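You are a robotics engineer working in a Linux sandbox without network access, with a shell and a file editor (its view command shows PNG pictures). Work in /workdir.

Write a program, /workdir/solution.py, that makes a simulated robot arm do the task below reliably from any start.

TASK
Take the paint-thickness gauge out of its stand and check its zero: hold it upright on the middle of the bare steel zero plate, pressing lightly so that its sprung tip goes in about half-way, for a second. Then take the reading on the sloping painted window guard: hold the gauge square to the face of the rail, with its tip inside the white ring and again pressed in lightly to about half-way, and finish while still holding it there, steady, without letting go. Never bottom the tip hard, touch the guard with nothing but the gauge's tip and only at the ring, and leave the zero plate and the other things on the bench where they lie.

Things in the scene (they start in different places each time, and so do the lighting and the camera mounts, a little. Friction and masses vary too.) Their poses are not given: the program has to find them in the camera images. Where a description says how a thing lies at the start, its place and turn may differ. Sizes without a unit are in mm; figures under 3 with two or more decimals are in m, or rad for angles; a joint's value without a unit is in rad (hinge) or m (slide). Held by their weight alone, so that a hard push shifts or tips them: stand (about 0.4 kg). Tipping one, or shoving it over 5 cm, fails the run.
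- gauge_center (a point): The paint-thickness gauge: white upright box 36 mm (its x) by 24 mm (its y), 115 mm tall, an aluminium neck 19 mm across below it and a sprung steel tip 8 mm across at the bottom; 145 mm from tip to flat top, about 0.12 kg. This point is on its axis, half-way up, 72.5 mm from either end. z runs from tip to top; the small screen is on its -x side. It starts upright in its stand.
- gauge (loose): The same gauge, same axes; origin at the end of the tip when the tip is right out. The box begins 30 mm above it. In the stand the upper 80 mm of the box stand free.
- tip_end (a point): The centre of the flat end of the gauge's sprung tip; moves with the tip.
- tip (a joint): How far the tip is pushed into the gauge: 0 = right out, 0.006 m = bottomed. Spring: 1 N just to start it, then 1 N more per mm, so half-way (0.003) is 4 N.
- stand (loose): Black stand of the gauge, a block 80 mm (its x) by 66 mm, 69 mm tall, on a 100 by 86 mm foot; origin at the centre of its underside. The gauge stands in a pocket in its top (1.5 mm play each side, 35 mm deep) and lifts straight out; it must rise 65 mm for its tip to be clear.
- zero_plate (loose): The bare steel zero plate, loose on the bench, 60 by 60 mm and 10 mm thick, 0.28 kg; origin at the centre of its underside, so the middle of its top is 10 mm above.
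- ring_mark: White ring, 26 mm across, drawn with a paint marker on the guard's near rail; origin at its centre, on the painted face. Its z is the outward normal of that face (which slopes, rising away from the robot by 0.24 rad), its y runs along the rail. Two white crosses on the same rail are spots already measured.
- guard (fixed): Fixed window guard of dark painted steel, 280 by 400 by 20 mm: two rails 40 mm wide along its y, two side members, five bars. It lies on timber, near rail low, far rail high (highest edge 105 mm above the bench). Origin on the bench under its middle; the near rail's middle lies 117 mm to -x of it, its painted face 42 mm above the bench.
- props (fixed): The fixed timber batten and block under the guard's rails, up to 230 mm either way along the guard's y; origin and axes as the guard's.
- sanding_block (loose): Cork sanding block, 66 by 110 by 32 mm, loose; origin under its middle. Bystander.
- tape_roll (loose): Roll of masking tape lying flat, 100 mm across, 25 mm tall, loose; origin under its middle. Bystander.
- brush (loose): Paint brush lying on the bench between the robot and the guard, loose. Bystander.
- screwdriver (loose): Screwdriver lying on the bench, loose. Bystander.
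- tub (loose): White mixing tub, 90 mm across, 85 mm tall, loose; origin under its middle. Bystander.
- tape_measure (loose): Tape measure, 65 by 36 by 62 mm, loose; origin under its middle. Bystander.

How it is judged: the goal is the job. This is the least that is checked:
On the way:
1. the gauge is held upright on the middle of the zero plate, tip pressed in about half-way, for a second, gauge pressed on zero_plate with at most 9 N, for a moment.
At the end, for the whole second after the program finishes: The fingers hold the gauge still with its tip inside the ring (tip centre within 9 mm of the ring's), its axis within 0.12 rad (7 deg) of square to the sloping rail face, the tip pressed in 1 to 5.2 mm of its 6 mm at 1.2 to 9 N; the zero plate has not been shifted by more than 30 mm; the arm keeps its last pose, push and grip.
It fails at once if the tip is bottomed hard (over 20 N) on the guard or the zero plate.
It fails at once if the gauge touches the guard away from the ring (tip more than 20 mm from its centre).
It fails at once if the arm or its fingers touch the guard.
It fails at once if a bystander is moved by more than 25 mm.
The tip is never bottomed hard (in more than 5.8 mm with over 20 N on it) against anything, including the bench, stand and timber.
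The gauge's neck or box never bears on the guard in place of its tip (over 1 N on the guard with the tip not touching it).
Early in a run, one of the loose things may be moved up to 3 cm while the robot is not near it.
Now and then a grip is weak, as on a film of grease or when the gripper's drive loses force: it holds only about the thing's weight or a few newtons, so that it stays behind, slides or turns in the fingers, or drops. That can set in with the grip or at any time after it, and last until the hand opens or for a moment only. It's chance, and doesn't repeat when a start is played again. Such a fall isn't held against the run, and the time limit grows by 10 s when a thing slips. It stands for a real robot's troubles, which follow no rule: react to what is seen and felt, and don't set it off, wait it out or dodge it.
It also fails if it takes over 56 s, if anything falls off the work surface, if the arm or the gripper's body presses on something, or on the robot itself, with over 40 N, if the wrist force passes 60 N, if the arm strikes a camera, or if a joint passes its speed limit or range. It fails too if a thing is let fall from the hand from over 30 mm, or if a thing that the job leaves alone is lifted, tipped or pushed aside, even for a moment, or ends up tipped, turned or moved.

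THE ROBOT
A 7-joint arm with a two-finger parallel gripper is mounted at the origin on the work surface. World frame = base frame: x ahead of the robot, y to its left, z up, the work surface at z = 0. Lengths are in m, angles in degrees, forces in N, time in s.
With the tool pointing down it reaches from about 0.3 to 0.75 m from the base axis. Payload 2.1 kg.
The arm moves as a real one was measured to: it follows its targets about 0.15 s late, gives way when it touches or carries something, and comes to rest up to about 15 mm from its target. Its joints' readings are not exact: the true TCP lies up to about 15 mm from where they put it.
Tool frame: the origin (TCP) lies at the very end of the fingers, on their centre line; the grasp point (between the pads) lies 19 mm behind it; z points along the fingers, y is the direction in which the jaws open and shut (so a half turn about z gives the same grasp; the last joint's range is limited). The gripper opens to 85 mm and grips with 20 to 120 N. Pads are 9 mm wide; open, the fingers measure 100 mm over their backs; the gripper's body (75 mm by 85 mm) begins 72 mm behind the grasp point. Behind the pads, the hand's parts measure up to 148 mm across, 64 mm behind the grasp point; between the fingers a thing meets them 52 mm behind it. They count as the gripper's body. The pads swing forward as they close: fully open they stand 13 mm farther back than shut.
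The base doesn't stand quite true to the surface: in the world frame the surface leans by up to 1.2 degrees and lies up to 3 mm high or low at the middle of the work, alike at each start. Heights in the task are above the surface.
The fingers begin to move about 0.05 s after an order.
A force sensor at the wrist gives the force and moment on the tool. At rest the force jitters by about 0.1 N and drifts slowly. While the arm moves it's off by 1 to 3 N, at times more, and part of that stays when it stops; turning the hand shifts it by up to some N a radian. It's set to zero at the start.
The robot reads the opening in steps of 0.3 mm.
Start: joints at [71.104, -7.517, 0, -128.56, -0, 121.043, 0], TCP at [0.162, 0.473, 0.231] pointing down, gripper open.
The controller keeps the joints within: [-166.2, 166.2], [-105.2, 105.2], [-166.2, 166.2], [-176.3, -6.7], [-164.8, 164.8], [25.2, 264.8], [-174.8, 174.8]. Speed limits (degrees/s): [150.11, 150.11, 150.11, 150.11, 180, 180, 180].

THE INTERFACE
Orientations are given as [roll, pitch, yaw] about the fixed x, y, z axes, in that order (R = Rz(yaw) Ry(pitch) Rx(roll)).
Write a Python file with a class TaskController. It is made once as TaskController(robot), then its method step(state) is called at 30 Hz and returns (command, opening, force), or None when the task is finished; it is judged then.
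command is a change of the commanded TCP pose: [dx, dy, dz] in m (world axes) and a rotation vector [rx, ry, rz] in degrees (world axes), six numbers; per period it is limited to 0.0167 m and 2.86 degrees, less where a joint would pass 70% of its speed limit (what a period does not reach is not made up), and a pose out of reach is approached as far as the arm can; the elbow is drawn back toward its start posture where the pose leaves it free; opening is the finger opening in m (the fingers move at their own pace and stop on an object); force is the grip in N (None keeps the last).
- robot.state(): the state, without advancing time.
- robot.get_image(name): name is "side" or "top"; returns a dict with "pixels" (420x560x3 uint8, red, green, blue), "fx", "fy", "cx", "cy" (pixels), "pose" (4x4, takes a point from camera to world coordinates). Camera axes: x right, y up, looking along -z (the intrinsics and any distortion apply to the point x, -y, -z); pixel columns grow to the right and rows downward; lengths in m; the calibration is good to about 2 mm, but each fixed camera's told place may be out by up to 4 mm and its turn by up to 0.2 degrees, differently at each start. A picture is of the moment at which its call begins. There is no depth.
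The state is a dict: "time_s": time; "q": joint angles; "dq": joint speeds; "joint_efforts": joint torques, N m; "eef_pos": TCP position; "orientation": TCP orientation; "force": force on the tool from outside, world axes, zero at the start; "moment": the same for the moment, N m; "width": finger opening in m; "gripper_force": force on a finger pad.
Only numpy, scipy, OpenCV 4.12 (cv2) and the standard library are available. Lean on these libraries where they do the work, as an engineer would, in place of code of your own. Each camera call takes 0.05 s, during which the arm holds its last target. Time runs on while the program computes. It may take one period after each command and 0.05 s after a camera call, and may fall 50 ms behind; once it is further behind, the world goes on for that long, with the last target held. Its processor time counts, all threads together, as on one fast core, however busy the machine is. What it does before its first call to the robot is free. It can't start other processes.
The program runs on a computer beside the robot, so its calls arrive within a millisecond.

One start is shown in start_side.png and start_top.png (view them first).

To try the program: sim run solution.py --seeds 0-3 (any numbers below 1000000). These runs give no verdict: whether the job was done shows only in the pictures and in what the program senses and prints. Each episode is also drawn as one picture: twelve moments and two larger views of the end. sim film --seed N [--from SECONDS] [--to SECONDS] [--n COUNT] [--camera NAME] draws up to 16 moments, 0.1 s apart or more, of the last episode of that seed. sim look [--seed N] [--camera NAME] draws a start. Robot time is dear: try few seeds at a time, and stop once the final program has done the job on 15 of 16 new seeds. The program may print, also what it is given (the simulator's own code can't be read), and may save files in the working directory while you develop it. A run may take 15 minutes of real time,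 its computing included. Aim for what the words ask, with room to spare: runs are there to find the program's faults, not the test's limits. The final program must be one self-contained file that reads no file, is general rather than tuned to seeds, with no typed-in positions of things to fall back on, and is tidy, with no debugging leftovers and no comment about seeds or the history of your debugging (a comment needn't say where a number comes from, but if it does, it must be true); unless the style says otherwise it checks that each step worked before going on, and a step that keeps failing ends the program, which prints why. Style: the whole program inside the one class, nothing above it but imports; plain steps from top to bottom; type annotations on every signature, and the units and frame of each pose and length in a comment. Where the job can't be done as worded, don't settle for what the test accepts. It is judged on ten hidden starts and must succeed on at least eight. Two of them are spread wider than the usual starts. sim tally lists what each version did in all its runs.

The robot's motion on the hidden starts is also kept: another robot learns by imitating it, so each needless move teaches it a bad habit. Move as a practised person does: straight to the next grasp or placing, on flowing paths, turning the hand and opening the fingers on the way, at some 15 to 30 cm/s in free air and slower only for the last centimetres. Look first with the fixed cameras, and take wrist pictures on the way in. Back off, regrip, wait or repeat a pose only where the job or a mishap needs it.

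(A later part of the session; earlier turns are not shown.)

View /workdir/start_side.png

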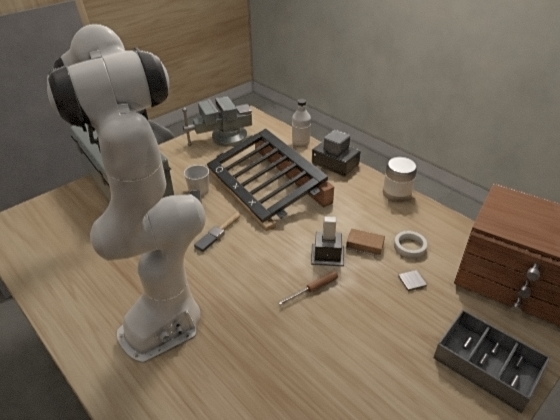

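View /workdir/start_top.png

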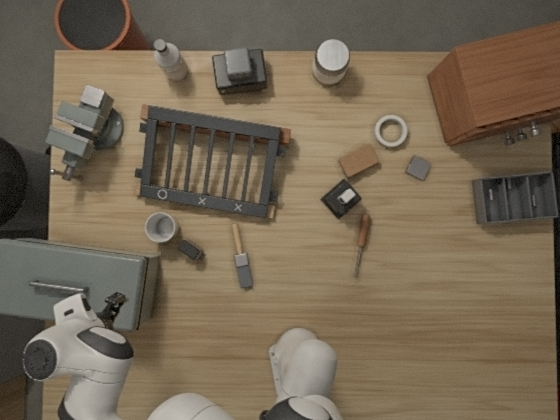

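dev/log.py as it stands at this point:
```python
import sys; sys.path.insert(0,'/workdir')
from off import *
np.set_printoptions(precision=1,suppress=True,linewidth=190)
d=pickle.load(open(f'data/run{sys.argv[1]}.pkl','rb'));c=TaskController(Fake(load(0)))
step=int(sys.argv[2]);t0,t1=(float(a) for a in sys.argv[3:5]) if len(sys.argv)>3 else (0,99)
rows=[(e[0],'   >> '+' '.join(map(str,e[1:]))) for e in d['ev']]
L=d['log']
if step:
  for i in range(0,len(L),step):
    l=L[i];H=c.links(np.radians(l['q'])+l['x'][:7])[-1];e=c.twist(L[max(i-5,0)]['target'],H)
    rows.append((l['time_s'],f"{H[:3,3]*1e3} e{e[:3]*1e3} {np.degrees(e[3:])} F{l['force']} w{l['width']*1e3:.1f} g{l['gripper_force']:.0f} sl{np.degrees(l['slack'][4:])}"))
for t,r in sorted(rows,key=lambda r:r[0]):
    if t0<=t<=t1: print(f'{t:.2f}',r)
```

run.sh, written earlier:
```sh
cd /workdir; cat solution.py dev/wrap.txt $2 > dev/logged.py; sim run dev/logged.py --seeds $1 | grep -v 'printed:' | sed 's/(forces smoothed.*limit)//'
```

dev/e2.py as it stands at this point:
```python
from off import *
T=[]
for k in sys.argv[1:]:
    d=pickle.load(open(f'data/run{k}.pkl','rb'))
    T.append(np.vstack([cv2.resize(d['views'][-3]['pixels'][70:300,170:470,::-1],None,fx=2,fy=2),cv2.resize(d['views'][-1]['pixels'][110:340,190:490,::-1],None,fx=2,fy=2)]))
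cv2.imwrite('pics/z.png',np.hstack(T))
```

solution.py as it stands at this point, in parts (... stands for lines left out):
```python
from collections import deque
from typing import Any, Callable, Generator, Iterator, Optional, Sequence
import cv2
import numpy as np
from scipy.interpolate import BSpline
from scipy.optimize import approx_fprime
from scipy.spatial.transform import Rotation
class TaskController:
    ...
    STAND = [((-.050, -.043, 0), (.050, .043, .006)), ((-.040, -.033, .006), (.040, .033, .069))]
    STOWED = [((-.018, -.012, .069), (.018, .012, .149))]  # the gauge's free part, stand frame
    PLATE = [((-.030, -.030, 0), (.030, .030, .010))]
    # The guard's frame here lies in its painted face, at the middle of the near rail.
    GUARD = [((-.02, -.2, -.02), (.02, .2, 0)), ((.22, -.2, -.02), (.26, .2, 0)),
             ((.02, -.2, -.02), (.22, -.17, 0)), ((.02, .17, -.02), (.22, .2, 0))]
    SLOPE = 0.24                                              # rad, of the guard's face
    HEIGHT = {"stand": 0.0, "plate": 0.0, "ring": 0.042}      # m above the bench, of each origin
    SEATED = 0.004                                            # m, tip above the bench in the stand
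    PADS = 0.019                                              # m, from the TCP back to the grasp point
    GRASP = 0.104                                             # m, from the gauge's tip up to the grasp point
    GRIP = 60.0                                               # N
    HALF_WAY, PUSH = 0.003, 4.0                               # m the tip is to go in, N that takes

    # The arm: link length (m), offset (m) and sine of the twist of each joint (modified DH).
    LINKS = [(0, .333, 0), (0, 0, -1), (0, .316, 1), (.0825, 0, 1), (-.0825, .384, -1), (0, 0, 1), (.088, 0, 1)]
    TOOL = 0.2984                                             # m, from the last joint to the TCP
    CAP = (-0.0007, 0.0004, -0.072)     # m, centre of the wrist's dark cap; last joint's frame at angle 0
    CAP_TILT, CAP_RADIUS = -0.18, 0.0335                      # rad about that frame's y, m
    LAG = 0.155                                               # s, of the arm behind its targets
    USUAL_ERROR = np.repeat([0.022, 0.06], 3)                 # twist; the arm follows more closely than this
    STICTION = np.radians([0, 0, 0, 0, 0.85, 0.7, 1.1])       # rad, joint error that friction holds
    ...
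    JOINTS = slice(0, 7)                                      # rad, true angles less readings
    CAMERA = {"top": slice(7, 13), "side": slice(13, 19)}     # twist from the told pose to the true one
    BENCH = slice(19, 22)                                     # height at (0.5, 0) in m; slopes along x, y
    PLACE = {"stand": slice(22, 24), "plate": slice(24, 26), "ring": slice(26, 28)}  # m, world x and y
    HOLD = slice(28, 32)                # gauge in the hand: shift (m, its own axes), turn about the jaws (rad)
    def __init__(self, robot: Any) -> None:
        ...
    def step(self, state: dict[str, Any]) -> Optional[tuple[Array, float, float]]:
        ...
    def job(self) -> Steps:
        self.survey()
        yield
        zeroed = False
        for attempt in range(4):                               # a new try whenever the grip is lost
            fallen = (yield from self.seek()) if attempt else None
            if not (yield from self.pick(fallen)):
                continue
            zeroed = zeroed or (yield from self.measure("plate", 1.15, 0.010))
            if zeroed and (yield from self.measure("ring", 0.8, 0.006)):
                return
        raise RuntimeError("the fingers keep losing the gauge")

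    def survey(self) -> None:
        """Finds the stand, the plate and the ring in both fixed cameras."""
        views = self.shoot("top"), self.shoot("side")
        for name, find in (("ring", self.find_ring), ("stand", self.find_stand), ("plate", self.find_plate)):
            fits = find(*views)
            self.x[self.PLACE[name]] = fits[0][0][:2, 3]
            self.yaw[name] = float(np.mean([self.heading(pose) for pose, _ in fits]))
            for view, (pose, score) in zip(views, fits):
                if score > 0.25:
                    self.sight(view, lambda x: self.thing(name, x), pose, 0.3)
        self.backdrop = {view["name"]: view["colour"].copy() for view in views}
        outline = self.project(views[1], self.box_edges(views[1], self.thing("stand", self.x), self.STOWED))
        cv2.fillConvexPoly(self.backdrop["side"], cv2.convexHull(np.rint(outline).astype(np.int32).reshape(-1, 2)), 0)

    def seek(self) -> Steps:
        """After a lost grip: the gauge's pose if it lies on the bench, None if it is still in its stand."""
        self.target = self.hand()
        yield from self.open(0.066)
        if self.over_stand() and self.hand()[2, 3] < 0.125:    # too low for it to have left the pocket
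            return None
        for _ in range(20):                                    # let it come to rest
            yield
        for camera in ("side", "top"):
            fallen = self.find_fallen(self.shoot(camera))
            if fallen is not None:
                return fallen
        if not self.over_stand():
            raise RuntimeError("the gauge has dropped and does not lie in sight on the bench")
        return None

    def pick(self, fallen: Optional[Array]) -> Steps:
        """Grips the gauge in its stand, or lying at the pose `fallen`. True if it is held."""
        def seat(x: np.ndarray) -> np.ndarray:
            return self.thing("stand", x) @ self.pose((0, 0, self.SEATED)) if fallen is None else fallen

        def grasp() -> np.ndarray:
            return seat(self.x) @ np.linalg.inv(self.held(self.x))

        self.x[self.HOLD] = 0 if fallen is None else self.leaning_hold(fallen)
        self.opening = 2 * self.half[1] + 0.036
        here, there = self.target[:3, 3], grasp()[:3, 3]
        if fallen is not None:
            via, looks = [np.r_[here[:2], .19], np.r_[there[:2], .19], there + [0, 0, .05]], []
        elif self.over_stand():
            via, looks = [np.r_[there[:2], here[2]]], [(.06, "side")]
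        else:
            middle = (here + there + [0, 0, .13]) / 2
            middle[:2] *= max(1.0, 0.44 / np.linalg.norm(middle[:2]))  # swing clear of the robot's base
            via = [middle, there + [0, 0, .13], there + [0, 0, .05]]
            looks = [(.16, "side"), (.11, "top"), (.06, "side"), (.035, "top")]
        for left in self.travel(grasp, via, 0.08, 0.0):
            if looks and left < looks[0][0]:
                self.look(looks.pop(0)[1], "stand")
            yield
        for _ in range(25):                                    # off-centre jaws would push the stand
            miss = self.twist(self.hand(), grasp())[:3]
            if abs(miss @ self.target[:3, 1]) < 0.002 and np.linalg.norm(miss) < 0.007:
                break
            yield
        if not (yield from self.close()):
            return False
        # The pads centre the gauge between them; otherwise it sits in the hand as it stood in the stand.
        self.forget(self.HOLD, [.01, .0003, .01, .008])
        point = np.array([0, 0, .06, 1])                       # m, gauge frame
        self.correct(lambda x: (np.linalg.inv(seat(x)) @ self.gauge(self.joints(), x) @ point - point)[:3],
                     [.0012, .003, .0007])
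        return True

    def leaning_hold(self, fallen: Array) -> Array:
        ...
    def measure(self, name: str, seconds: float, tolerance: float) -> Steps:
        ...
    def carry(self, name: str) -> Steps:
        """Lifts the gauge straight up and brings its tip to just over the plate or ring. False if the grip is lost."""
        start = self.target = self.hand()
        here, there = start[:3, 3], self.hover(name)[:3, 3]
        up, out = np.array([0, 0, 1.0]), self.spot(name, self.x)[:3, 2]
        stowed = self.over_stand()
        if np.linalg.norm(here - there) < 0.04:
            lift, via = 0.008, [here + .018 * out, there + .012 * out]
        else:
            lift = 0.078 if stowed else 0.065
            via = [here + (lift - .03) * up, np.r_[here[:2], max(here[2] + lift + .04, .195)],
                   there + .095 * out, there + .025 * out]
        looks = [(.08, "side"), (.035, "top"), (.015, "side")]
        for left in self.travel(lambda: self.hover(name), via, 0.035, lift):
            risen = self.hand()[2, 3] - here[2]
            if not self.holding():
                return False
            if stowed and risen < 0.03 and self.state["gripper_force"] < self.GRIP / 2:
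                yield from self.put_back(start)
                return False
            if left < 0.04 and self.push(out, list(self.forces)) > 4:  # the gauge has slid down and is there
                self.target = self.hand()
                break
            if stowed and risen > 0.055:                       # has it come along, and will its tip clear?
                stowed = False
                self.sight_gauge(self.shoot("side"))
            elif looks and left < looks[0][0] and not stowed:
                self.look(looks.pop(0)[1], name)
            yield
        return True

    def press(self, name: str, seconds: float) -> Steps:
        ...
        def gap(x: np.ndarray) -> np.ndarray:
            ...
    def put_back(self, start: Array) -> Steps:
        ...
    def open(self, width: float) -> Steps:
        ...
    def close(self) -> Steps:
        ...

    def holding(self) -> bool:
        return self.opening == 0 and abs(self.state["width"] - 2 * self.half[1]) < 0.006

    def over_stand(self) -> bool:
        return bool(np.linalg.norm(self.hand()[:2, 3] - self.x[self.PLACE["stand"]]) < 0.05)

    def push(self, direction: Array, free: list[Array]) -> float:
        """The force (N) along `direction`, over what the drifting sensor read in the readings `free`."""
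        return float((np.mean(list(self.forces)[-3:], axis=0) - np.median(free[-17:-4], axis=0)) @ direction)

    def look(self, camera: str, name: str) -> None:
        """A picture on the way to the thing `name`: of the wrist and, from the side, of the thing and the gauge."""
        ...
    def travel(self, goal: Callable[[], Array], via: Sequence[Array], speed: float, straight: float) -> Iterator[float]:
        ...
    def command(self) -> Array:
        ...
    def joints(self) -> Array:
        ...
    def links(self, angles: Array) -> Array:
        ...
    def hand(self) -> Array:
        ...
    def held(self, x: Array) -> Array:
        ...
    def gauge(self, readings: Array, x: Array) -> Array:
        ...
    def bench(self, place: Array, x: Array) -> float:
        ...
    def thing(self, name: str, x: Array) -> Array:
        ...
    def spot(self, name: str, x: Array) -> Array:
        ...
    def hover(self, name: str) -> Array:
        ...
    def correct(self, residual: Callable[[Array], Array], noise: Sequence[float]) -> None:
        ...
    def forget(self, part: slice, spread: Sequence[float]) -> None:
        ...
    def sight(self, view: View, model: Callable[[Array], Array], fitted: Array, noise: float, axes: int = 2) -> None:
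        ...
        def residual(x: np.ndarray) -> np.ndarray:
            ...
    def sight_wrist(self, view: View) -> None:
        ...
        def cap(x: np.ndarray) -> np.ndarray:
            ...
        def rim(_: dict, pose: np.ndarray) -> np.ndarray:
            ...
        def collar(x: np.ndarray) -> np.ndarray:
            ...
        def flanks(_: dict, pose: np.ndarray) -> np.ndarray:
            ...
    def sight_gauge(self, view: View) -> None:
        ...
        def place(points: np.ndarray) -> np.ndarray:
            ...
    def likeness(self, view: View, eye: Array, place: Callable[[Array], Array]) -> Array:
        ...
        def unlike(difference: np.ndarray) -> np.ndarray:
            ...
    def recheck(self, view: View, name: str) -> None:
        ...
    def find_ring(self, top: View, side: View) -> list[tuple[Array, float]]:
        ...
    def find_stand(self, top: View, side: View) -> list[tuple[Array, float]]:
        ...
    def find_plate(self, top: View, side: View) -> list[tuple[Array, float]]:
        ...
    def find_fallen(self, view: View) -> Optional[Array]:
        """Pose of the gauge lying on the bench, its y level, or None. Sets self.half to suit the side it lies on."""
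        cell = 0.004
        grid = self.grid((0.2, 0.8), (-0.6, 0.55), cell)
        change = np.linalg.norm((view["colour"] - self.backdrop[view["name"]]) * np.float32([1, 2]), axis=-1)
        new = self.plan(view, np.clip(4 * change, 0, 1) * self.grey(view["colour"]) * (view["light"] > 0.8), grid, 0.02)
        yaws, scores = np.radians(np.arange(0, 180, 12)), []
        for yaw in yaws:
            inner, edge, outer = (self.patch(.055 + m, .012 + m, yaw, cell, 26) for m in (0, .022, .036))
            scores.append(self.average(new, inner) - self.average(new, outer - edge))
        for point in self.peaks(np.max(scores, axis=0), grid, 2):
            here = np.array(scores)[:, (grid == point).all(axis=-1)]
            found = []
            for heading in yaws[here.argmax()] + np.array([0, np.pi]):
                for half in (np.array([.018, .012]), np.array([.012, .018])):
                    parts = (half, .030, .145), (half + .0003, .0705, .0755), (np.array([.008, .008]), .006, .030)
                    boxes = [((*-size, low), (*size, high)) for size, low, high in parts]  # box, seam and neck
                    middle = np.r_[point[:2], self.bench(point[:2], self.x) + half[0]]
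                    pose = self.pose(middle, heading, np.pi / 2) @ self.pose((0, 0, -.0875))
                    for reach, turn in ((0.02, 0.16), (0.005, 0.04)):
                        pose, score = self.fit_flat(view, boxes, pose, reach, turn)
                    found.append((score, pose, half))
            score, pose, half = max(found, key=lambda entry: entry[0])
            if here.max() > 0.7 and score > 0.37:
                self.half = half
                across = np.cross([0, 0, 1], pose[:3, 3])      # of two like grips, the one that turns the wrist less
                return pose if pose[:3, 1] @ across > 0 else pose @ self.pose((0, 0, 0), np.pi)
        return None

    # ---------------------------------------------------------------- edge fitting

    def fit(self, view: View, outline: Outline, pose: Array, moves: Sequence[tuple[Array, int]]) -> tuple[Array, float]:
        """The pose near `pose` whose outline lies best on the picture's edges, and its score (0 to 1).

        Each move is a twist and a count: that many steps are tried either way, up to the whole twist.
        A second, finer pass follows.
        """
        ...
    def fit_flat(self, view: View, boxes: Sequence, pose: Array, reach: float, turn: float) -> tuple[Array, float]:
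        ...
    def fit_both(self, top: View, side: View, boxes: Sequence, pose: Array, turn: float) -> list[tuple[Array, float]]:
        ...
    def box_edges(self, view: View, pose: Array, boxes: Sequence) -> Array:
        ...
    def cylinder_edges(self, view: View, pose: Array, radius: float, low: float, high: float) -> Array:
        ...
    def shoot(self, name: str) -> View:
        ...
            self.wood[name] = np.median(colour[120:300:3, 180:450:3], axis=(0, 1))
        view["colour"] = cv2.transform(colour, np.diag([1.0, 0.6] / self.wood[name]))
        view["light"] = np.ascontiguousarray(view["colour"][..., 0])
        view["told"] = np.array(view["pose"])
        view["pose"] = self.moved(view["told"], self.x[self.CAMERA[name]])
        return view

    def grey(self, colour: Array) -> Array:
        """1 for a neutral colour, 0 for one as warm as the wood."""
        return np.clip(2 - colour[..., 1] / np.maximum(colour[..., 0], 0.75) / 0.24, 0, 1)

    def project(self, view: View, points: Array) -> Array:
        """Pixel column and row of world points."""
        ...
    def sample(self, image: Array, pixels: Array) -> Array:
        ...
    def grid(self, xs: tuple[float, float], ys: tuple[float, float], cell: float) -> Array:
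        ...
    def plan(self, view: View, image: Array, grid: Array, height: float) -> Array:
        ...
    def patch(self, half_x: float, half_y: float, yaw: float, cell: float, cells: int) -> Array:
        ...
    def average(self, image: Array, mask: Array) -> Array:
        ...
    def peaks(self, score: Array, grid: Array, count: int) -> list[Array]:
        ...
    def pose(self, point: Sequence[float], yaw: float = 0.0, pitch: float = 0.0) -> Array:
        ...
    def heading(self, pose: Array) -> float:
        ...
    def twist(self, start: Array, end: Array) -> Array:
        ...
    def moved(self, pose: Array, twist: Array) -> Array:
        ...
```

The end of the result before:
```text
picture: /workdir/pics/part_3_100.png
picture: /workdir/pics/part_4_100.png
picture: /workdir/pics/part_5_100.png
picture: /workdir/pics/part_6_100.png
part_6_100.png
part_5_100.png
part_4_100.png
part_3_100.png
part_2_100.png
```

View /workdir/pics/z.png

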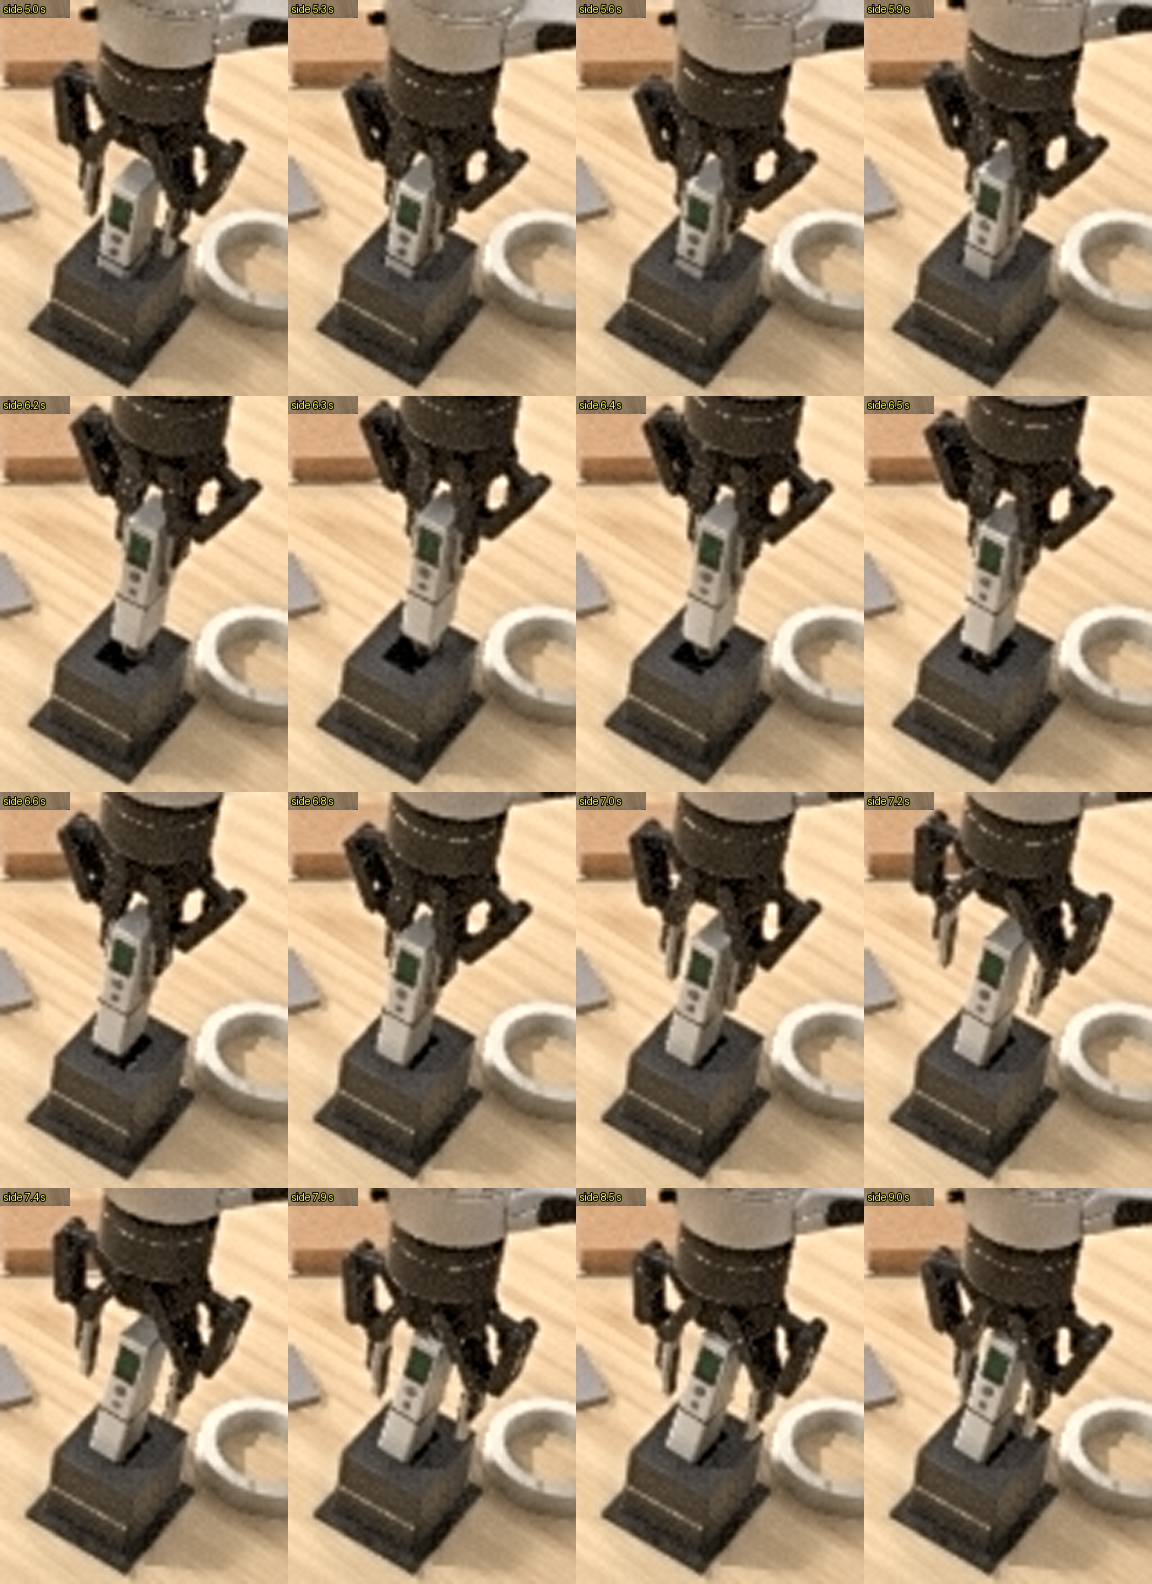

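```bash
cd /workdir && cat > dev/ed.py <<'EOF'
s=open('solution.py').read()
def r(a,b):
    global s
    assert s.count(a)==1,(a,s.count(a)); s=s.replace(a,b)
r("""            fallen = (yield from self.seek()) if attempt else None
            if not (yield from self.pick(fallen)):""","""            fallen = (yield from self.seek()) if attempt else None
            if not (yield from self.pick(fallen)):""")
r('''"""After a lost grip: the gauge's pose if it lies on the bench, None if it is still in its stand."""''',
  '''"""After a lost grip: the pose at which the gauge has landed, or None if it is seated in its stand."""''')
r("""        if self.over_stand() and self.hand()[2, 3] < 0.125:    # too low for it to have left the pocket
            return None
""","""        risen = self.gauge(self.joints(), self.x)[2, 3] - self.thing("stand", self.x)[2, 3] - self.SEATED
        if self.over_stand() and risen < self.POCKET - 0.008:  # too low for it to have left the pocket
            return None
""")
r("""does not lie in sight on the bench")
        return None
""","""does not lie in sight on the bench")
        return self.find_perched(self.shoot("side"))
""")
r("""    PADS = 0.019 ""","""    POCKET = 0.035                                            # m, depth of the stand's pocket
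    PADS = 0.019 """)
r('''"""Grips the gauge in its stand, or lying at the pose `fallen`. True if it is held."""''',
  '''"""Grips the gauge in its stand, or at the pose `fallen` where it has landed. True if it is held."""''')
r("""        self.x[self.HOLD] = 0 if fallen is None else self.leaning_hold(fallen)
""","""        lying = fallen is not None and fallen[2, 2] < 0.5
        self.x[self.HOLD] = self.leaning_hold(fallen) if lying else 0
""")
r("""        if fallen is not None:
            via, looks = [np.r_""","""        if lying:
            via, looks = [np.r_""")
r("""            if stowed and risen < 0.03 and self.state["gripper_force"] < self.GRIP / 2:
""","""            in_pocket = stowed and self.target[2, 3] - here[2] < self.POCKET - 0.008  # the hand runs on to its target
            if in_pocket and self.state["gripper_force"] < self.GRIP / 2:
""")
r("""    # ---------------------------------------------------------------- edge fitting
""","""    def find_perched(self, side: View) -> Optional[Array]:
        \"\"\"Pose of the gauge if its box has caught on the rim of the stand's pocket, or None.\"\"\"
        upright = self.thing("stand", self.x) @ self.pose((0, 0, self.SEATED + self.POCKET))
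        leans, shifts = np.arange(-.2, .21, .05), (-.004, 0, .004)
        trials = np.stack(np.meshgrid(shifts, shifts, 0, leans, leans, 0), axis=-1).reshape(-1, 6)  # twists
        heel = self.pose((0, 0, 0.030))                        # the box's underside, gauge frame

        def leaned(twist: np.ndarray) -> np.ndarray:
            return self.moved(upright @ heel, twist) @ np.linalg.inv(heel)

        poses = np.array([leaned(twist) for twist in trials])
        scores = self.likeness(side, (side["pose"][:3, 3] - upright[:3, 3]) @ upright[:3, :3],
                               lambda points: points @ poses[:, :3, :3].swapaxes(1, 2) + poses[:, None, :3, 3])
        if scores.max() < 0.5:
            return None
        return leaned(np.average(trials, axis=0, weights=np.exp((scores - scores.max()) / 0.05)))

    # ---------------------------------------------------------------- edge fitting
""")
open('solution.py','w').write(s)
EOF
python3 dev/ed.py; sed -n 1,30p dev/off.py
cat > dev/per.py <<'EOF'
from off import *
import glob
for k in range(10,39):
    d=pickle.load(open(f'data/run{k}.pkl','rb'))
    c=TaskController(Fake(d)); 
    try: c.survey()
    except Exception as e: print(k,e); continue
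    out=[]
    L=c.likeness
    def lk(*a):
        r=L(*a); c.best=r.max(); return r
    c.likeness=lk
    for w in d['views'][1:]:
        if w['name']!='side' or w['t']>9: continue
        v=dict(w); col=cv2.transform(v['pixels'].astype(np.float32),np.array([[1/3,1/3,1/3],[1,0,-1]])); v['colour']=cv2.transform(col,np.diag([1,.6]/c.wood['side']))
        c.x=w['x'] if w['t']>.6 else c.x; c.find_perched(v); out.append('%s %.2f'%(w['phase'][-11:],c.best))
    print(k,out)
EOF
python3 dev/per.py
```

```text
import sys,time; sys.path.insert(0,'/workdir')
from common import *; from solution import TaskController
np.set_printoptions(precision=2,suppress=True,linewidth=190)
class Fake:
    def __init__(s,d): s.d=d
    def state(s): return s.d['state']
    def get_image(s,n): return s.d[n][0]
if __name__=='__main__':
  tiles=[]
  for k in range(int(sys.argv[1]),int(sys.argv[2])):
    d=load(k);c=TaskController(Fake(d));t=time.time()
    try: c.survey()
    except RuntimeError as e: print(k,e);continue
    t=time.time()-t
    sc=c.dbg.max(0);i=sc.argmax();sec=sc[abs(np.arange(len(sc))-i)>15].max()
    print(k,c.x[22:24],'ring',round(sc.max(),2),round(sec,2),np.unravel_index(c.dbg.argmax(),c.dbg.shape)[0]-6,[a[0] for a in c.dbg2],c.dbg3[1]-c.dbg3[0],c.dbg3[0][0])
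    for n in('top','side'):
        v=c.shoot(n);T=c.thing('ring',c.x);G=c.grid((-.025,.025),(-.025,.025),.00025)
        im=c.sample(v['pixels'],c.project(v,G@T[:3,:3].T+T[:3,3]))[:,:,::-1].copy();cv2.circle(im,(100,100),52,(0,255,0));tiles.append(im)
  while len(tiles)%8: tiles.append(0*im)
  cv2.imwrite('pics/z.png',np.vstack([np.hstack(tiles[i:i+8]) for i in range(0,len(tiles),8)]))
Traceback (most recent call last):
  File "/workdir/dev/per.py", line 5, in <module>
    c=TaskController(Fake(d));
  File "/workdir/solution.py", line 73, in __init__
    self.state = robot.state()
                 ~~~~~~~~~~~^^
  File "/workdir/dev/off.py", line 6, in state
    def state(s): return s.d['state']
                         ~~~^^^^^^^^^
KeyError: 'state'
```

```bash
cd /workdir && python3 - <<'EOF'
s=open('dev/per.py').read()
s=s.replace("c=TaskController(Fake(d)); ","V=d['views'];c=TaskController(Fake(dict(state=V[0]['state'],top=[dict(V[0],pose=V[0]['told'])],side=[dict(V[1],pose=V[1]['told'])])))")
s=s.replace("dict(V[0],pose=V[0]['told'])","{a:V[0]['told' if a=='pose' else a] for a in ('pixels','fx','fy','cx','cy','pose')}").replace("dict(V[1],pose=V[1]['told'])","{a:V[1]['told' if a=='pose' else a] for a in ('pixels','fx','fy','cx','cy','pose')}")
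open('dev/per.py','w').write(s)
EOF
python3 dev/per.py
```

```text
10 [' 0.70', 'pick 0.77', 'pick 0.80', 'pick 0.79', 'carry:plate 0.58', 'carry:plate 0.33', 'carry:plate 0.33', 'carry:plate 0.30']
11 [' 0.50', 'pick 0.51', 'pick 0.50', 'pick 0.54', 'carry:plate 0.20', 'carry:plate 0.07', 'carry:plate 0.06', 'carry:plate 0.06']
12 [' 0.86', 'pick 0.77', 'pick 0.78', 'pick 0.79', 'carry:plate 0.64', 'carry:plate 0.02', 'carry:plate 0.02', 'carry:plate 0.02']
13 [' 0.52', 'pick 0.50', 'pick 0.49', 'pick 0.62', 'carry:plate 0.62', 'carry:plate 0.69', 'carry:plate 0.69', 'carry:plate 0.69']
14 [' 0.76', 'pick 0.76', 'pick 0.77', 'pick 0.65', 'carry:plate 0.73', 'carry:plate 0.35', 'carry:plate 0.36', 'carry:plate 0.36']
15 [' 0.76', 'pick 0.79', 'pick 0.77', 'pick 0.78', 'carry:plate 0.67', 'carry:plate 0.03', 'carry:plate 0.06']
16 [' 0.57', 'pick 0.53', 'pick 0.53', 'pick 0.52', 'carry:plate 0.44', 'carry:plate 0.30', 'carry:plate 0.31']
17 [' 0.51', 'pick 0.53', 'pick 0.52', 'pick 0.56', 'carry:plate 0.42', 'carry:plate 0.15', 'carry:plate 0.13']
18 [' 0.48', 'pick 0.62', 'pick 0.55', 'pick 0.47', 'carry:plate 0.51', 'carry:plate 0.07', 'carry:plate 0.05']
19 [' 0.66', 'pick 0.66', 'pick 0.65', 'pick 0.64', 'carry:plate 0.47', 'carry:plate 0.10']
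20 [' 0.51', 'pick 0.50', 'pick 0.50', 'pick 0.50', 'carry:plate 0.68', 'carry:plate 0.07', 'carry:plate 0.07']
21 [' 0.71', 'pick 0.64', 'pick 0.67', 'pick 0.53', 'carry:plate 0.70', 'carry:plate 0.03', 'carry:plate 0.03']
22 [' 0.87', 'pick 0.89', 'pick 0.87', 'pick 0.89', 'carry:plate 0.76', 'carry:plate 0.72', 'carry:plate 0.69']
23 [' 0.51', 'pick 0.52', 'pick 0.49', 'pick 0.56', 'carry:plate 0.44', 'carry:plate 0.15', 'carry:plate 0.13']
24 [' 0.66', 'pick 0.65', 'pick 0.65', 'pick 0.63', 'carry:plate 0.70', 'carry:plate 0.51', 'carry:plate 0.59']
25 [' 0.76', 'pick 0.79', 'pick 0.77', 'pick 0.78', 'carry:plate 0.67', 'carry:plate 0.03', 'carry:plate 0.06']
26 [' 0.57', 'pick 0.54', 'pick 0.55', 'pick 0.55', 'carry:plate 0.43', 'carry:plate 0.30', 'carry:plate 0.30']
27 [' 0.48', 'pick 0.62', 'pick 0.58', 'pick 0.45', 'carry:plate 0.50', 'carry:plate 0.05', 'carry:plate 0.03']
28 [' 0.76', 'pick 0.80', 'pick 0.79', 'pick 0.80', 'carry:plate 0.36', 'carry:plate 0.04', 'carry:plate 0.06']
29 [' 0.48', 'pick 0.62', 'pick 0.58', 'pick 0.43', 'carry:plate 0.11', 'carry:plate 0.06', 'carry:plate 0.04']
30 [' 0.71', 'pick 0.64', 'pick 0.67', 'pick 0.56', 'carry:plate 0.29', 'carry:plate 0.03', 'seek 0.03', 'end 0.02', 'end 0.03']
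31 [' 0.51', 'pick 0.50', 'pick 0.51', 'pick 0.51', 'carry:plate 0.09', 'carry:plate 0.08', 'seek 0.06']
32 [' 0.65', 'pick 0.66', 'pick 0.64', 'pick 0.72', 'carry:plate 0.71', 'seek 0.67', 'pick 0.67']
33 [' 0.56', 'pick 0.62', 'pick 0.58', 'pick 0.60', 'carry:plate 0.40', 'carry:plate 0.02', 'carry:plate 0.01']
34 [' 0.48', 'pick 0.59', 'pick 0.60', 'pick 0.45', 'carry:plate 0.11', 'carry:plate 0.05', 'carry:plate 0.03']
35 [' 0.76', 'pick 0.79', 'pick 0.77', 'pick 0.80', 'carry:plate 0.49', 'carry:plate 0.04', 'carry:plate 0.06']
36 [' 0.71', 'pick 0.70', 'pick 0.71', 'carry:plate 0.47', 'carry:plate 0.55', 'carry:plate 0.47']
37 [' 0.79', 'pick 0.77', 'pick 0.76', 'carry:plate 0.32', 'carry:plate 0.01', 'carry:plate 0.00']
38 [' 0.49', 'pick 0.45', 'pick 0.44', 'seek/open 0.56', 'carry:plate 0.17']
```

```bash
cd /workdir && cat > dev/ed.py <<'EOF'
s=open('solution.py').read()
def r(a,b):
    global s
    assert s.count(a)==1,(a,s.count(a)); s=s.replace(a,b)
i=s.index("    def find_perched");j=s.index("    # ---------------------------------------------------------------- edge fitting")
s=s[:i]+s[j:]
r('''the pose at which the gauge has landed, or None if it is seated in its stand."""''','''the gauge's pose if it lies on the bench, None if it is still in its stand."""''')
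r("""        risen = self.gauge(self.joints(), self.x)[2, 3] - self.thing("stand", self.x)[2, 3] - self.SEATED
        if self.over_stand() and risen < self.POCKET - 0.008:  # too low for it to have left the pocket
""","""        if self.in_pocket():
""")
r("""        return self.find_perched(self.shoot("side"))
""","""        return None
""")
r("""    POCKET = 0.035                                            # m, depth of the stand's pocket
""","")
r('''or at the pose `fallen` where it has landed. True''','''or lying at the pose `fallen`. True''')
r("""        lying = fallen is not None and fallen[2, 2] < 0.5
        self.x[self.HOLD] = self.leaning_hold(fallen) if lying else 0
""","""        if fallen is not None:
            self.x[self.HOLD] = self.leaning_hold(fallen)
        elif self.over_stand() and not self.in_pocket():       # it may have caught on the pocket's rim;
            self.x[self.HOLD] = [0, 0, -0.028, 0]              # a higher hold suits it there and seated alike
        else:
            self.x[self.HOLD] = 0
""")
r("        if lying:\n","        if fallen is not None:\n")
r("""            in_pocket = stowed and self.target[2, 3] - here[2] < self.POCKET - 0.008  # the hand runs on to its target
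            if in_pocket and self.state["gripper_force"] < self.GRIP / 2:
""","""            if stowed and self.in_pocket() and self.state["gripper_force"] < self.GRIP / 2:
""")
r("""    def push(self, direction""","""    def in_pocket(self) -> bool:
        \"\"\"Whether the TCP's target is too low for the gauge's box to leave the stand's 35 mm pocket.\"\"\"
        seated = self.thing("stand", self.x)[2, 3] + self.SEATED + self.GRASP - self.PADS  # m, world z of the TCP
        return self.over_stand() and bool(self.target[2, 3] < seated + 0.027)

    def push(self, direction""")
open('solution.py','w').write(s)
EOF
python3 dev/ed.py; diff <(cat dev/pre_tidy.py) solution.py | grep -c '^[<>]'; awk 'length>120{print FNR": "length}' solution.py
# test 1: gauge let go when ~45 mm up (falls back in / onto rim)
echo "('carry:plate',0.72,10,.027,0,0)" > dev/inj.cfg; bash dev/run.sh 100-100 dev/inj.txt | grep -v drawn
# test 2: force the late put-back that perches it
cat solution.py | sed 's/if stowed and self.in_pocket() and/if stowed and risen < 0.036 and/' > dev/logged.py; cat dev/wrap.txt dev/inj.txt >> dev/logged.py;  echo "('carry:plate',0.66,0,.027,40,3)" > dev/inj.cfg; sim run dev/logged.py --seeds 100-100 | grep -v 'printed:'
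```

```text
96
seed 100: ran (10.85 s, 0.55 s of it while the program computed)
  peaks : {'wrist_N': 5.31, 'joint_speed': 0.26}
      WEAK 6.2 measure:plate/carry:plate 3.7104108184576035
    Stopped: the gauge has dropped and does not lie in sight on the bench
    run 39 t 9.4 tip-ring mm [  51.2 -369.2   63.2] tilt 13.0 hold [-2.5 -0.   0.4  0.1] [] [array([ 3. ,  0.8, -0.3])] rej 0 pick0.5 close4.9 carry5.4 open6.7 seek7.0
1 run
seed 100: ran (10.68 s, 0.42 s of it while the program computed)
  peaks (forces smoothed over 0.04 s; joint_speed as a share of its limit): {'wrist_N': 5.18, 'joint_speed': 0.26}
      WEAK 6.1 measure:plate/carry:plate 3
    Stopped: the gauge has dropped where the hand cannot take it safely
    run 40 t 9.2 tip-ring mm [  22.3 -429.3    9.3] tilt 13.7 hold [-2.9 -0.   0.3  0.1] [] [array([ 3. ,  0.9, -0.3])] rej 0 pick0.5 close4.9 carry5.4 put_b6.1 open6.8 seek7.0
seed 100 drawn, picture: /workdir/pics/film_66_100.png
1 run
```

```bash
cd /workdir && python3 - <<'EOF'
import pickle,cv2,numpy as np
T=[]
for k in (39,40):
    d=pickle.load(open(f'data/run{k}.pkl','rb'))
    V=[v for v in d['views'] if v['t']>6 and v['name']=='side']
    print([(round(v['t'],1),v['phase']) for v in V])
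    T.append(np.hstack([cv2.resize(v['pixels'][190:370,290:470,::-1],None,fx=3,fy=3,interpolation=cv2.INTER_CUBIC) for v in (V[0],V[-1])]))
cv2.imwrite('pics/z.png',np.vstack(T))
EOF
python3 dev/log.py 39 2 5.7 7.2;python3 dev/log.py 40 2 5.7 7.2
```

View /workdir/pics/z.png

```text
[(6.2, 'measure:plate/carry:plate'), (7.7, 'seek'), (9.4, 'end'), (9.4, 'end')]
[(7.7, 'seek'), (9.2, 'end'), (9.2, 'end')]
5.72 [ 462.1 -345.7   83.1] e[-0.1 -0.9 -8.7] [-0.3  0.2  0.1] F[-0.4  1.3 -1.4] w22.6 g59 sl[-0.8 -0.7  1.1]
5.78 [ 462.2 -345.6   84.3] e[ -0.   -0.9 -11.8] [-0.4  0.3 -0. ] F[-0.3  1.3 -2.2] w22.6 g59 sl[-0.8 -0.7  1.1]
5.85 [ 462.5 -345.6   87.6] e[  0.3  -0.9 -13.7] [-0.5  0.4 -0.1] F[-0.4  1.4 -1.7] w22.6 g59 sl[-0.8 -0.7  1.1]
5.92 [ 463.1 -345.7   93.6] e[  0.9  -0.9 -14. ] [-0.5  0.3 -0.1] F[ 0.7  2.3 -2.3] w22.6 g59 sl[-0.8 -0.7  1.1]
5.98 [ 463.9 -345.9  102. ] e[  1.6  -1.2 -13.2] [-0.5  0.2 -0.1] F[-0.1  1.2 -1. ] w22.6 g59 sl[-0.8 -0.7  1.1]
6.05 [ 464.3 -346.1  112.1] e[  2.   -1.4 -12. ] [-0.4  0.1 -0.1] F[-0.9  0.5  0.3] w22.6 g59 sl[-0.8 -0.7  1.1]
6.12 [ 464.5 -346.5  123.6] e[  2.3  -1.8 -11. ] [-0.4 -0.  -0.1] F[-1.1 -1.  -0.1] w22.6 g59 sl[-0.8 -0.7  1.1]
6.18 [ 465.2 -347.5  136.4] e[ 3.  -2.8 -9.9] [-0.5 -0.2 -0.1] F[-0.8  0.7 -0.3] w22.6 g59 sl[-0.8 -0.7  1.1]
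6.22    >> gauge [-2.5 -0.   0.4  0. ] 1.11
6.30 [ 466.2 -347.6  161.1] e[ 4.  -2.9  1.8] [-0.5 -0.4 -0.1] F[-0.8  0.   1.9] w27.1 g0 sl[-0.8 -0.7  1.1]
6.37 [ 466.7 -345.3  173.9] e[ 4.4 -1.5  0.9] [-0.4 -0.6 -0. ] F[ 0.4 -1.1  2.3] w27.1 g0 sl[-0.8 -0.6  1.1]
6.43 [ 467.5 -338.3  183.2] e[ 3.7 -1.8 -1.7] [-0.2 -0.5 -0.1] F[-1.9 -2.9  0.5] w27.1 g0 sl[-0.8  0.5  1.1]
6.50 [ 471.  -324.6  190.5] e[  3.2 -10.7  -4.4] [ 0.1 -0.3 -0. ] F[-1.4 -1.1  1.6] w27.1 g0 sl[-0.8  0.7  1.1]
6.57 [ 477.4 -308.3  195.5] e[ 7.  -8.9 -1.5] [ 0.1 -0.5  0.1] F[-1.2 -2.   2. ] w27.1 g0 sl[-0.8  0.7  1.1]
6.63 [ 482.9 -291.1  197.6] e[ 9.8 -6.2  0.1] [-0.  -0.5  0.2] F[0.6 0.7 2.2] w20.9 g0 sl[-0.8  0.7  1.1]
6.67    >> PHASE seek/open
6.70 [ 486.  -274.3  197. ] e[10.2 -3.8 -0.1] [ 0.  -0.2  0.3] F[1.1 1.3 1. ] w11.0 g0 sl[ 0.8 -0.7 -1.1]
6.77 [ 487.1 -259.7  195.1] e[ 8.7 -3.6 -0.9] [0.2 0.1 0.3] F[-0.6  5.3 -1.1] w14.4 g0 sl[ 0.8 -0.6 -1.1]
6.83 [ 487.2 -257.5  194.5] e[ 2.4 25.  -3. ] [0.2 0.6 0.4] F[ 0.7  4.  -0.6] w24.4 g0 sl[ 0.7 -0.5 -1. ]
6.90 [ 483.3 -266.6  195.2] e[-1.4 16.  -2.3] [0.1 0.6 0.1] F[-1.2  1.7  0. ] w34.6 g0 sl[ 0.8 -0.5 -1.1]
6.97 [ 478.2 -277.1  196. ] e[-6.5  5.4 -1.6] [ 0.   0.5 -0.2] F[-0.9 -1.5  0.9] w44.6 g0 sl[ 0.8 -0.5 -1.1]
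7.03    >> PHASE seek
7.03 [ 474.8 -284.1  196.6] e[-9.9 -1.6 -0.9] [-0.   0.4 -0.4] F[-1.8 -1.5  0.6] w54.5 g0 sl[ 0.8 -0.5 -1.1]
7.10 [ 474.  -286.8  197.3] e[-10.8  -4.3  -0.2] [-0.1  0.3 -0.4] F[-0.7 -1.  -0.4] w64.5 g0 sl[ 0.8 -0.5 -1.1]
7.17 [ 475.  -286.5  198. ] e[-9.7 -3.9  0.5] [-0.1  0.2 -0.3] F[-0.9 -0.9  0.7] w65.9 g0 sl[ 0.8 -0.5 -1. ]
5.71 [ 462.  -345.8   83.1] e[-0.2 -1.2 -8.7] [-0.3  0.2  0.1] F[-0.4  1.1 -1.6] w22.6 g59 sl[-0.8 -0.7  1.1]
5.78 [ 462.1 -345.7   84.3] e[ -0.1  -1.1 -11.8] [-0.4  0.3 -0. ] F[-0.6  1.  -1.9] w22.6 g59 sl[-0.8 -0.7  1.1]
5.84 [ 462.5 -345.7   87.7] e[  0.3  -1.1 -13.6] [-0.5  0.3 -0. ] F[-0.5  0.8 -1.9] w22.6 g59 sl[-0.8 -0.7  1.1]
5.91 [ 463.2 -345.7   93.7] e[  0.9  -1.1 -13.9] [-0.5  0.3 -0.1] F[ 1.   1.8 -2.6] w22.6 g59 sl[-0.8 -0.7  1.1]
5.97 [ 463.9 -345.8  102. ] e[  1.7  -1.2 -13.1] [-0.5  0.2 -0.1] F[-0.2  0.9 -0.8] w22.6 g59 sl[-0.8 -0.7  1.1]
6.04 [ 464.3 -346.1  112.1] e[  2.   -1.4 -12. ] [-0.4  0.1 -0.1] F[-0.7  0.8  0.4] w22.6 g59 sl[-0.8 -0.7  1.1]
6.08    >> PHASE measure:plate/carry:plate/put_back
6.11 [ 464.5 -346.4  123.6] e[  2.3  -1.8 -11. ] [-0.4 -0.  -0.1] F[-0.5 -1.4 -0.6] w22.6 g3 sl[-0.5  0.2  0.8]
6.17 [ 465.2 -347.4  136.4] e[  3.   -2.7 -10. ] [-0.5 -0.2 -0.1] F[-1.  -0.2 -0.5] w22.6 g3 sl[0.2 0.7 0.4]
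6.24 [ 466.7 -348.4  148.8] e[ 4.5 -3.8 -9.2] [-0.6 -0.6 -0.1] F[0.4 1.  2. ] w22.6 g3 sl[ 0.7  0.7 -0.1]
6.31 [ 468.7 -349.1  156.8] e[ 6.5 -4.5  1.5] [-0.8 -1.3 -0.1] F[-0.2  0.6  2.4] w22.6 g3 sl[ 0.8  0.7 -0.5]
6.38 [ 468.9 -348.8  158.6] e[ 6.6 -4.2  6. ] [-0.7 -1.5 -0.1] F[-0.3 -0.2  1.4] w22.6 g3 sl[ 0.8  0.7 -0.9]
6.44 [ 467.4 -347.2  156.2] e[ 5.2 -2.6  6.2] [-0.5 -1.3 -0.1] F[-0.1  0.1 -0.6] w22.6 g3 sl[ 0.8  0.7 -1.1]
6.51 [ 465.  -344.5  152.1] e[2.7 0.1 4.8] [-0.1 -0.9 -0.1] F[-0.7  0.1 -0.2] w22.6 g3 sl[ 0.8  0.7 -1.1]
6.58 [ 462.8 -342.   147.8] e[0.6 2.6 3.2] [ 0.2 -0.5 -0. ] F[-0.7 -0.6 -0.8] w22.6 g3 sl[ 0.8  0.7 -1.1]
6.64 [ 461.3 -340.4  144. ] e[-1.   4.3  2. ] [ 0.5 -0.2  0. ] F[-0.1  0.  -0.8] w22.6 g3 sl[ 0.8  0.7 -1.1]
6.71 [ 460.2 -339.5  140.7] e[-2.   5.1  1.4] [0.7 0.1 0. ] F[-0.2  0.1 -1. ] w22.6 g3 sl[ 0.8  0.7 -1.1]
6.78    >> PHASE seek/open
6.78 [ 460.  -339.5  138.9] e[-2.3  5.1  2.3] [ 0.8  0.2 -0. ] F[-0.6  0.7  5. ] w22.6 g3 sl[ 0.8 -0.7 -1.1]
6.84 [ 460.  -339.5  138.8] e[-2.3  5.1  4.8] [ 0.8  0.1 -0. ] F[-0.2 -0.3  1.5] w24.0 g4 sl[ 0.8 -0.5 -1.1]
6.91 [ 459.2 -338.9  137.8] e[-3.   5.7  6.5] [ 1.   0.3 -0. ] F[-1.1  0.5 -0.1] w33.6 g0 sl[ 0.7 -0.3 -1. ]
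6.97 [ 458.8 -337.9  137. ] e[-1.2  1.6 -1.8] [ 0.3  0.1 -0. ] F[-0.1  0.2  0.5] w43.6 g0 sl[ 0.7 -0.2 -1. ]
7.04    >> PHASE seek
7.04 [ 459.  -337.4  136.9] e[-1.   2.1 -2. ] [0.4 0.1 0. ] F[-0.2  0.1  0.1] w53.5 g0 sl[ 0.6 -0.1 -1. ]
7.11 [ 459.1 -337.2  136.8] e[-0.8  2.3 -2.1] [0.4 0.1 0.1] F[-0.2 -0.   0.3] w63.5 g0 sl[ 0.5 -0.1 -0.9]
7.17 [ 459.  -337.3  136.7] e[-1.   2.2 -2.2] [0.4 0.1 0.1] F[-0.2 -0.1  0.1] w65.9 g0 sl[ 0.5 -0.1 -0.9]
```

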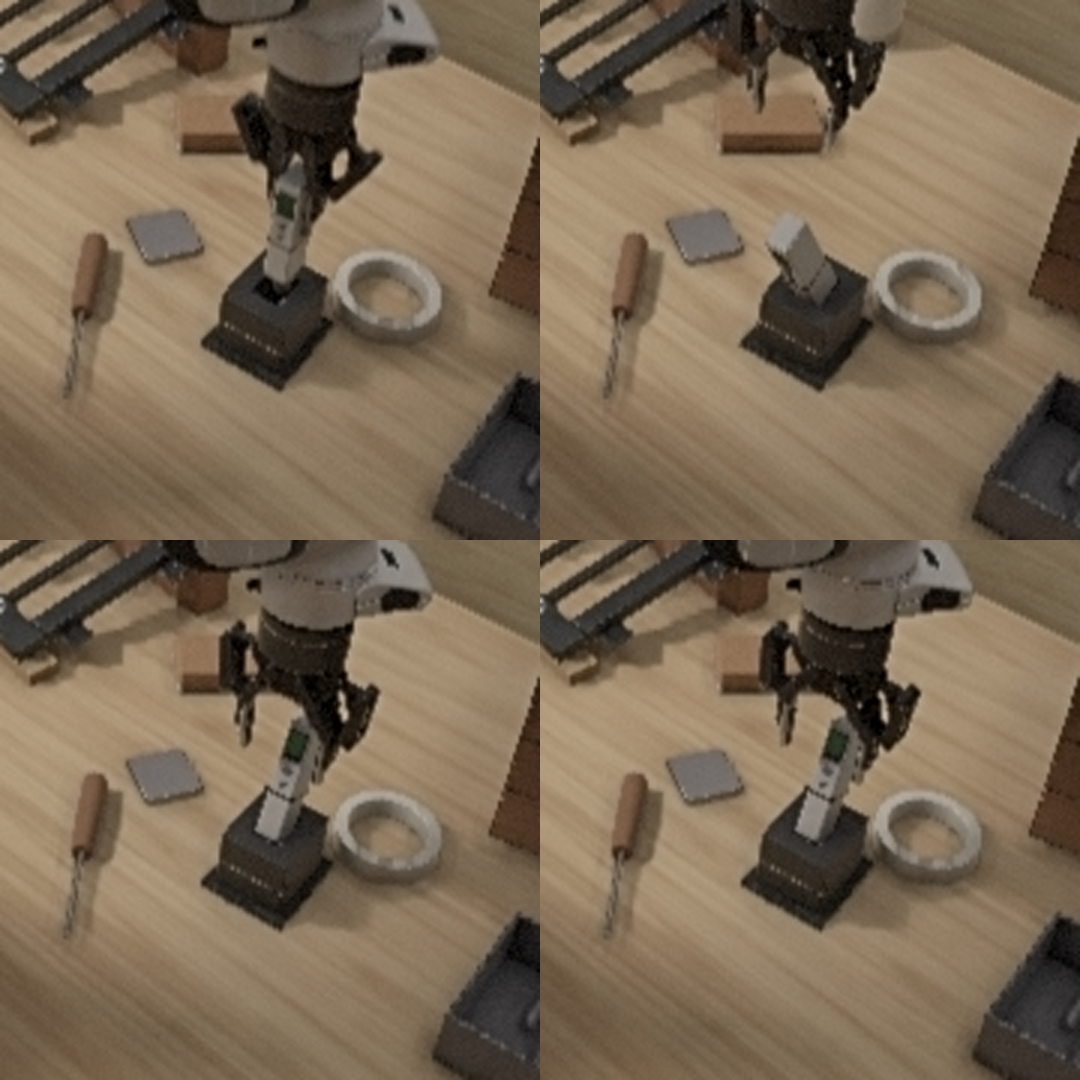

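```bash
cd /workdir && cat > dev/ed.py <<'EOF'
s=open('solution.py').read()
def r(a,b):
    global s
    assert s.count(a)==1,(a,s.count(a)); s=s.replace(a,b)
r("""        outline = self.project(views[1], self.box_edges(views[1], self.thing("stand", self.x), self.STOWED))
        cv2.fillConvexPoly(self.backdrop["side"], cv2.convexHull(np.rint(outline).astype(np.int32).reshape(-1, 2)), 0)
""","""        self.blank(views[1], self.backdrop["side"], self.STOWED)
""")
r("""np.float32([1, 2]), axis=-1)
""","""np.float32([1, 2]), axis=-1)
        self.blank(view, change, [((-.035, -.03, .069), (.035, .03, .19))])  # where it shows if still on its stand
""")
r("""    def grey(self, colour""","""    def blank(self, view: View, image: Array, boxes: Sequence) -> None:
        \"\"\"Blacks out the part of `image` where the view shows `boxes` (m, stand frame).\"\"\"
        outline = self.project(view, self.box_edges(view, self.thing("stand", self.x), boxes))
        cv2.fillConvexPoly(image, cv2.convexHull(np.rint(outline).astype(np.int32).reshape(-1, 2)), 0)

    def grey(self, colour""")
open('solution.py','w').write(s)
EOF
python3 dev/ed.py
cat solution.py | sed 's/if stowed and self.in_pocket() and/if stowed and risen < 0.036 and/' > dev/logged.py; cat dev/wrap.txt dev/inj.txt >> dev/logged.py;  echo "('carry:plate',0.62,0,.027,40,3)" > dev/inj.cfg; sim run dev/logged.py --seeds 100-100 | grep -v 'printed:'
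echo "('carry:plate',0.05,22,.027,0,0)" > dev/inj.cfg; bash dev/run.sh 101-101 dev/inj.txt | grep -v drawn
```

```text
seed 100: ran (11.25 s, 0.53 s of it while the program computed)
  peaks (forces smoothed over 0.04 s; joint_speed as a share of its limit): {'wrist_N': 7.57, 'joint_speed': 0.26}
      WEAK 6.0 measure:plate/carry:plate 3
    Stopped: the gauge has dropped where the hand cannot take it safely
    run 41 t 9.8 tip-ring mm [  19.8 -431.5  -13.6] tilt 13.6 hold [-2.9 -0.   0.3  0.1] [] [array([ 3. ,  0.8, -0.3])] rej 0 pick0.5 close4.9 carry5.4 put_b6.0 open7.2 seek7.4
seed 100 drawn, picture: /workdir/pics/film_67_100.png
1 run
seed 101: ran (19.37 s, 0.33 s of it while the program computed)
  peaks : {'wrist_N': 4.38, 'joint_speed': 0.33}
      WEAK 5.1 measure:plate/carry:plate 3.0882377922534943
    run 42 t 17.9 tip-ring mm [ 2.2 -0.  -2.7] tilt 0.3 hold [ 1.5 -0.   3.   0.2] [-0.0, 0.8] [array([ 2.5,  0.3, -0.1]), array([ 0.7, -0.7, -2.1])] rej 0 pick0.5 close4.4 carry4.9 put_b5.1 open5.3 pick5.6 close5.7 carry6.2 press9.1 carry11.4 press14.6
1 run
```

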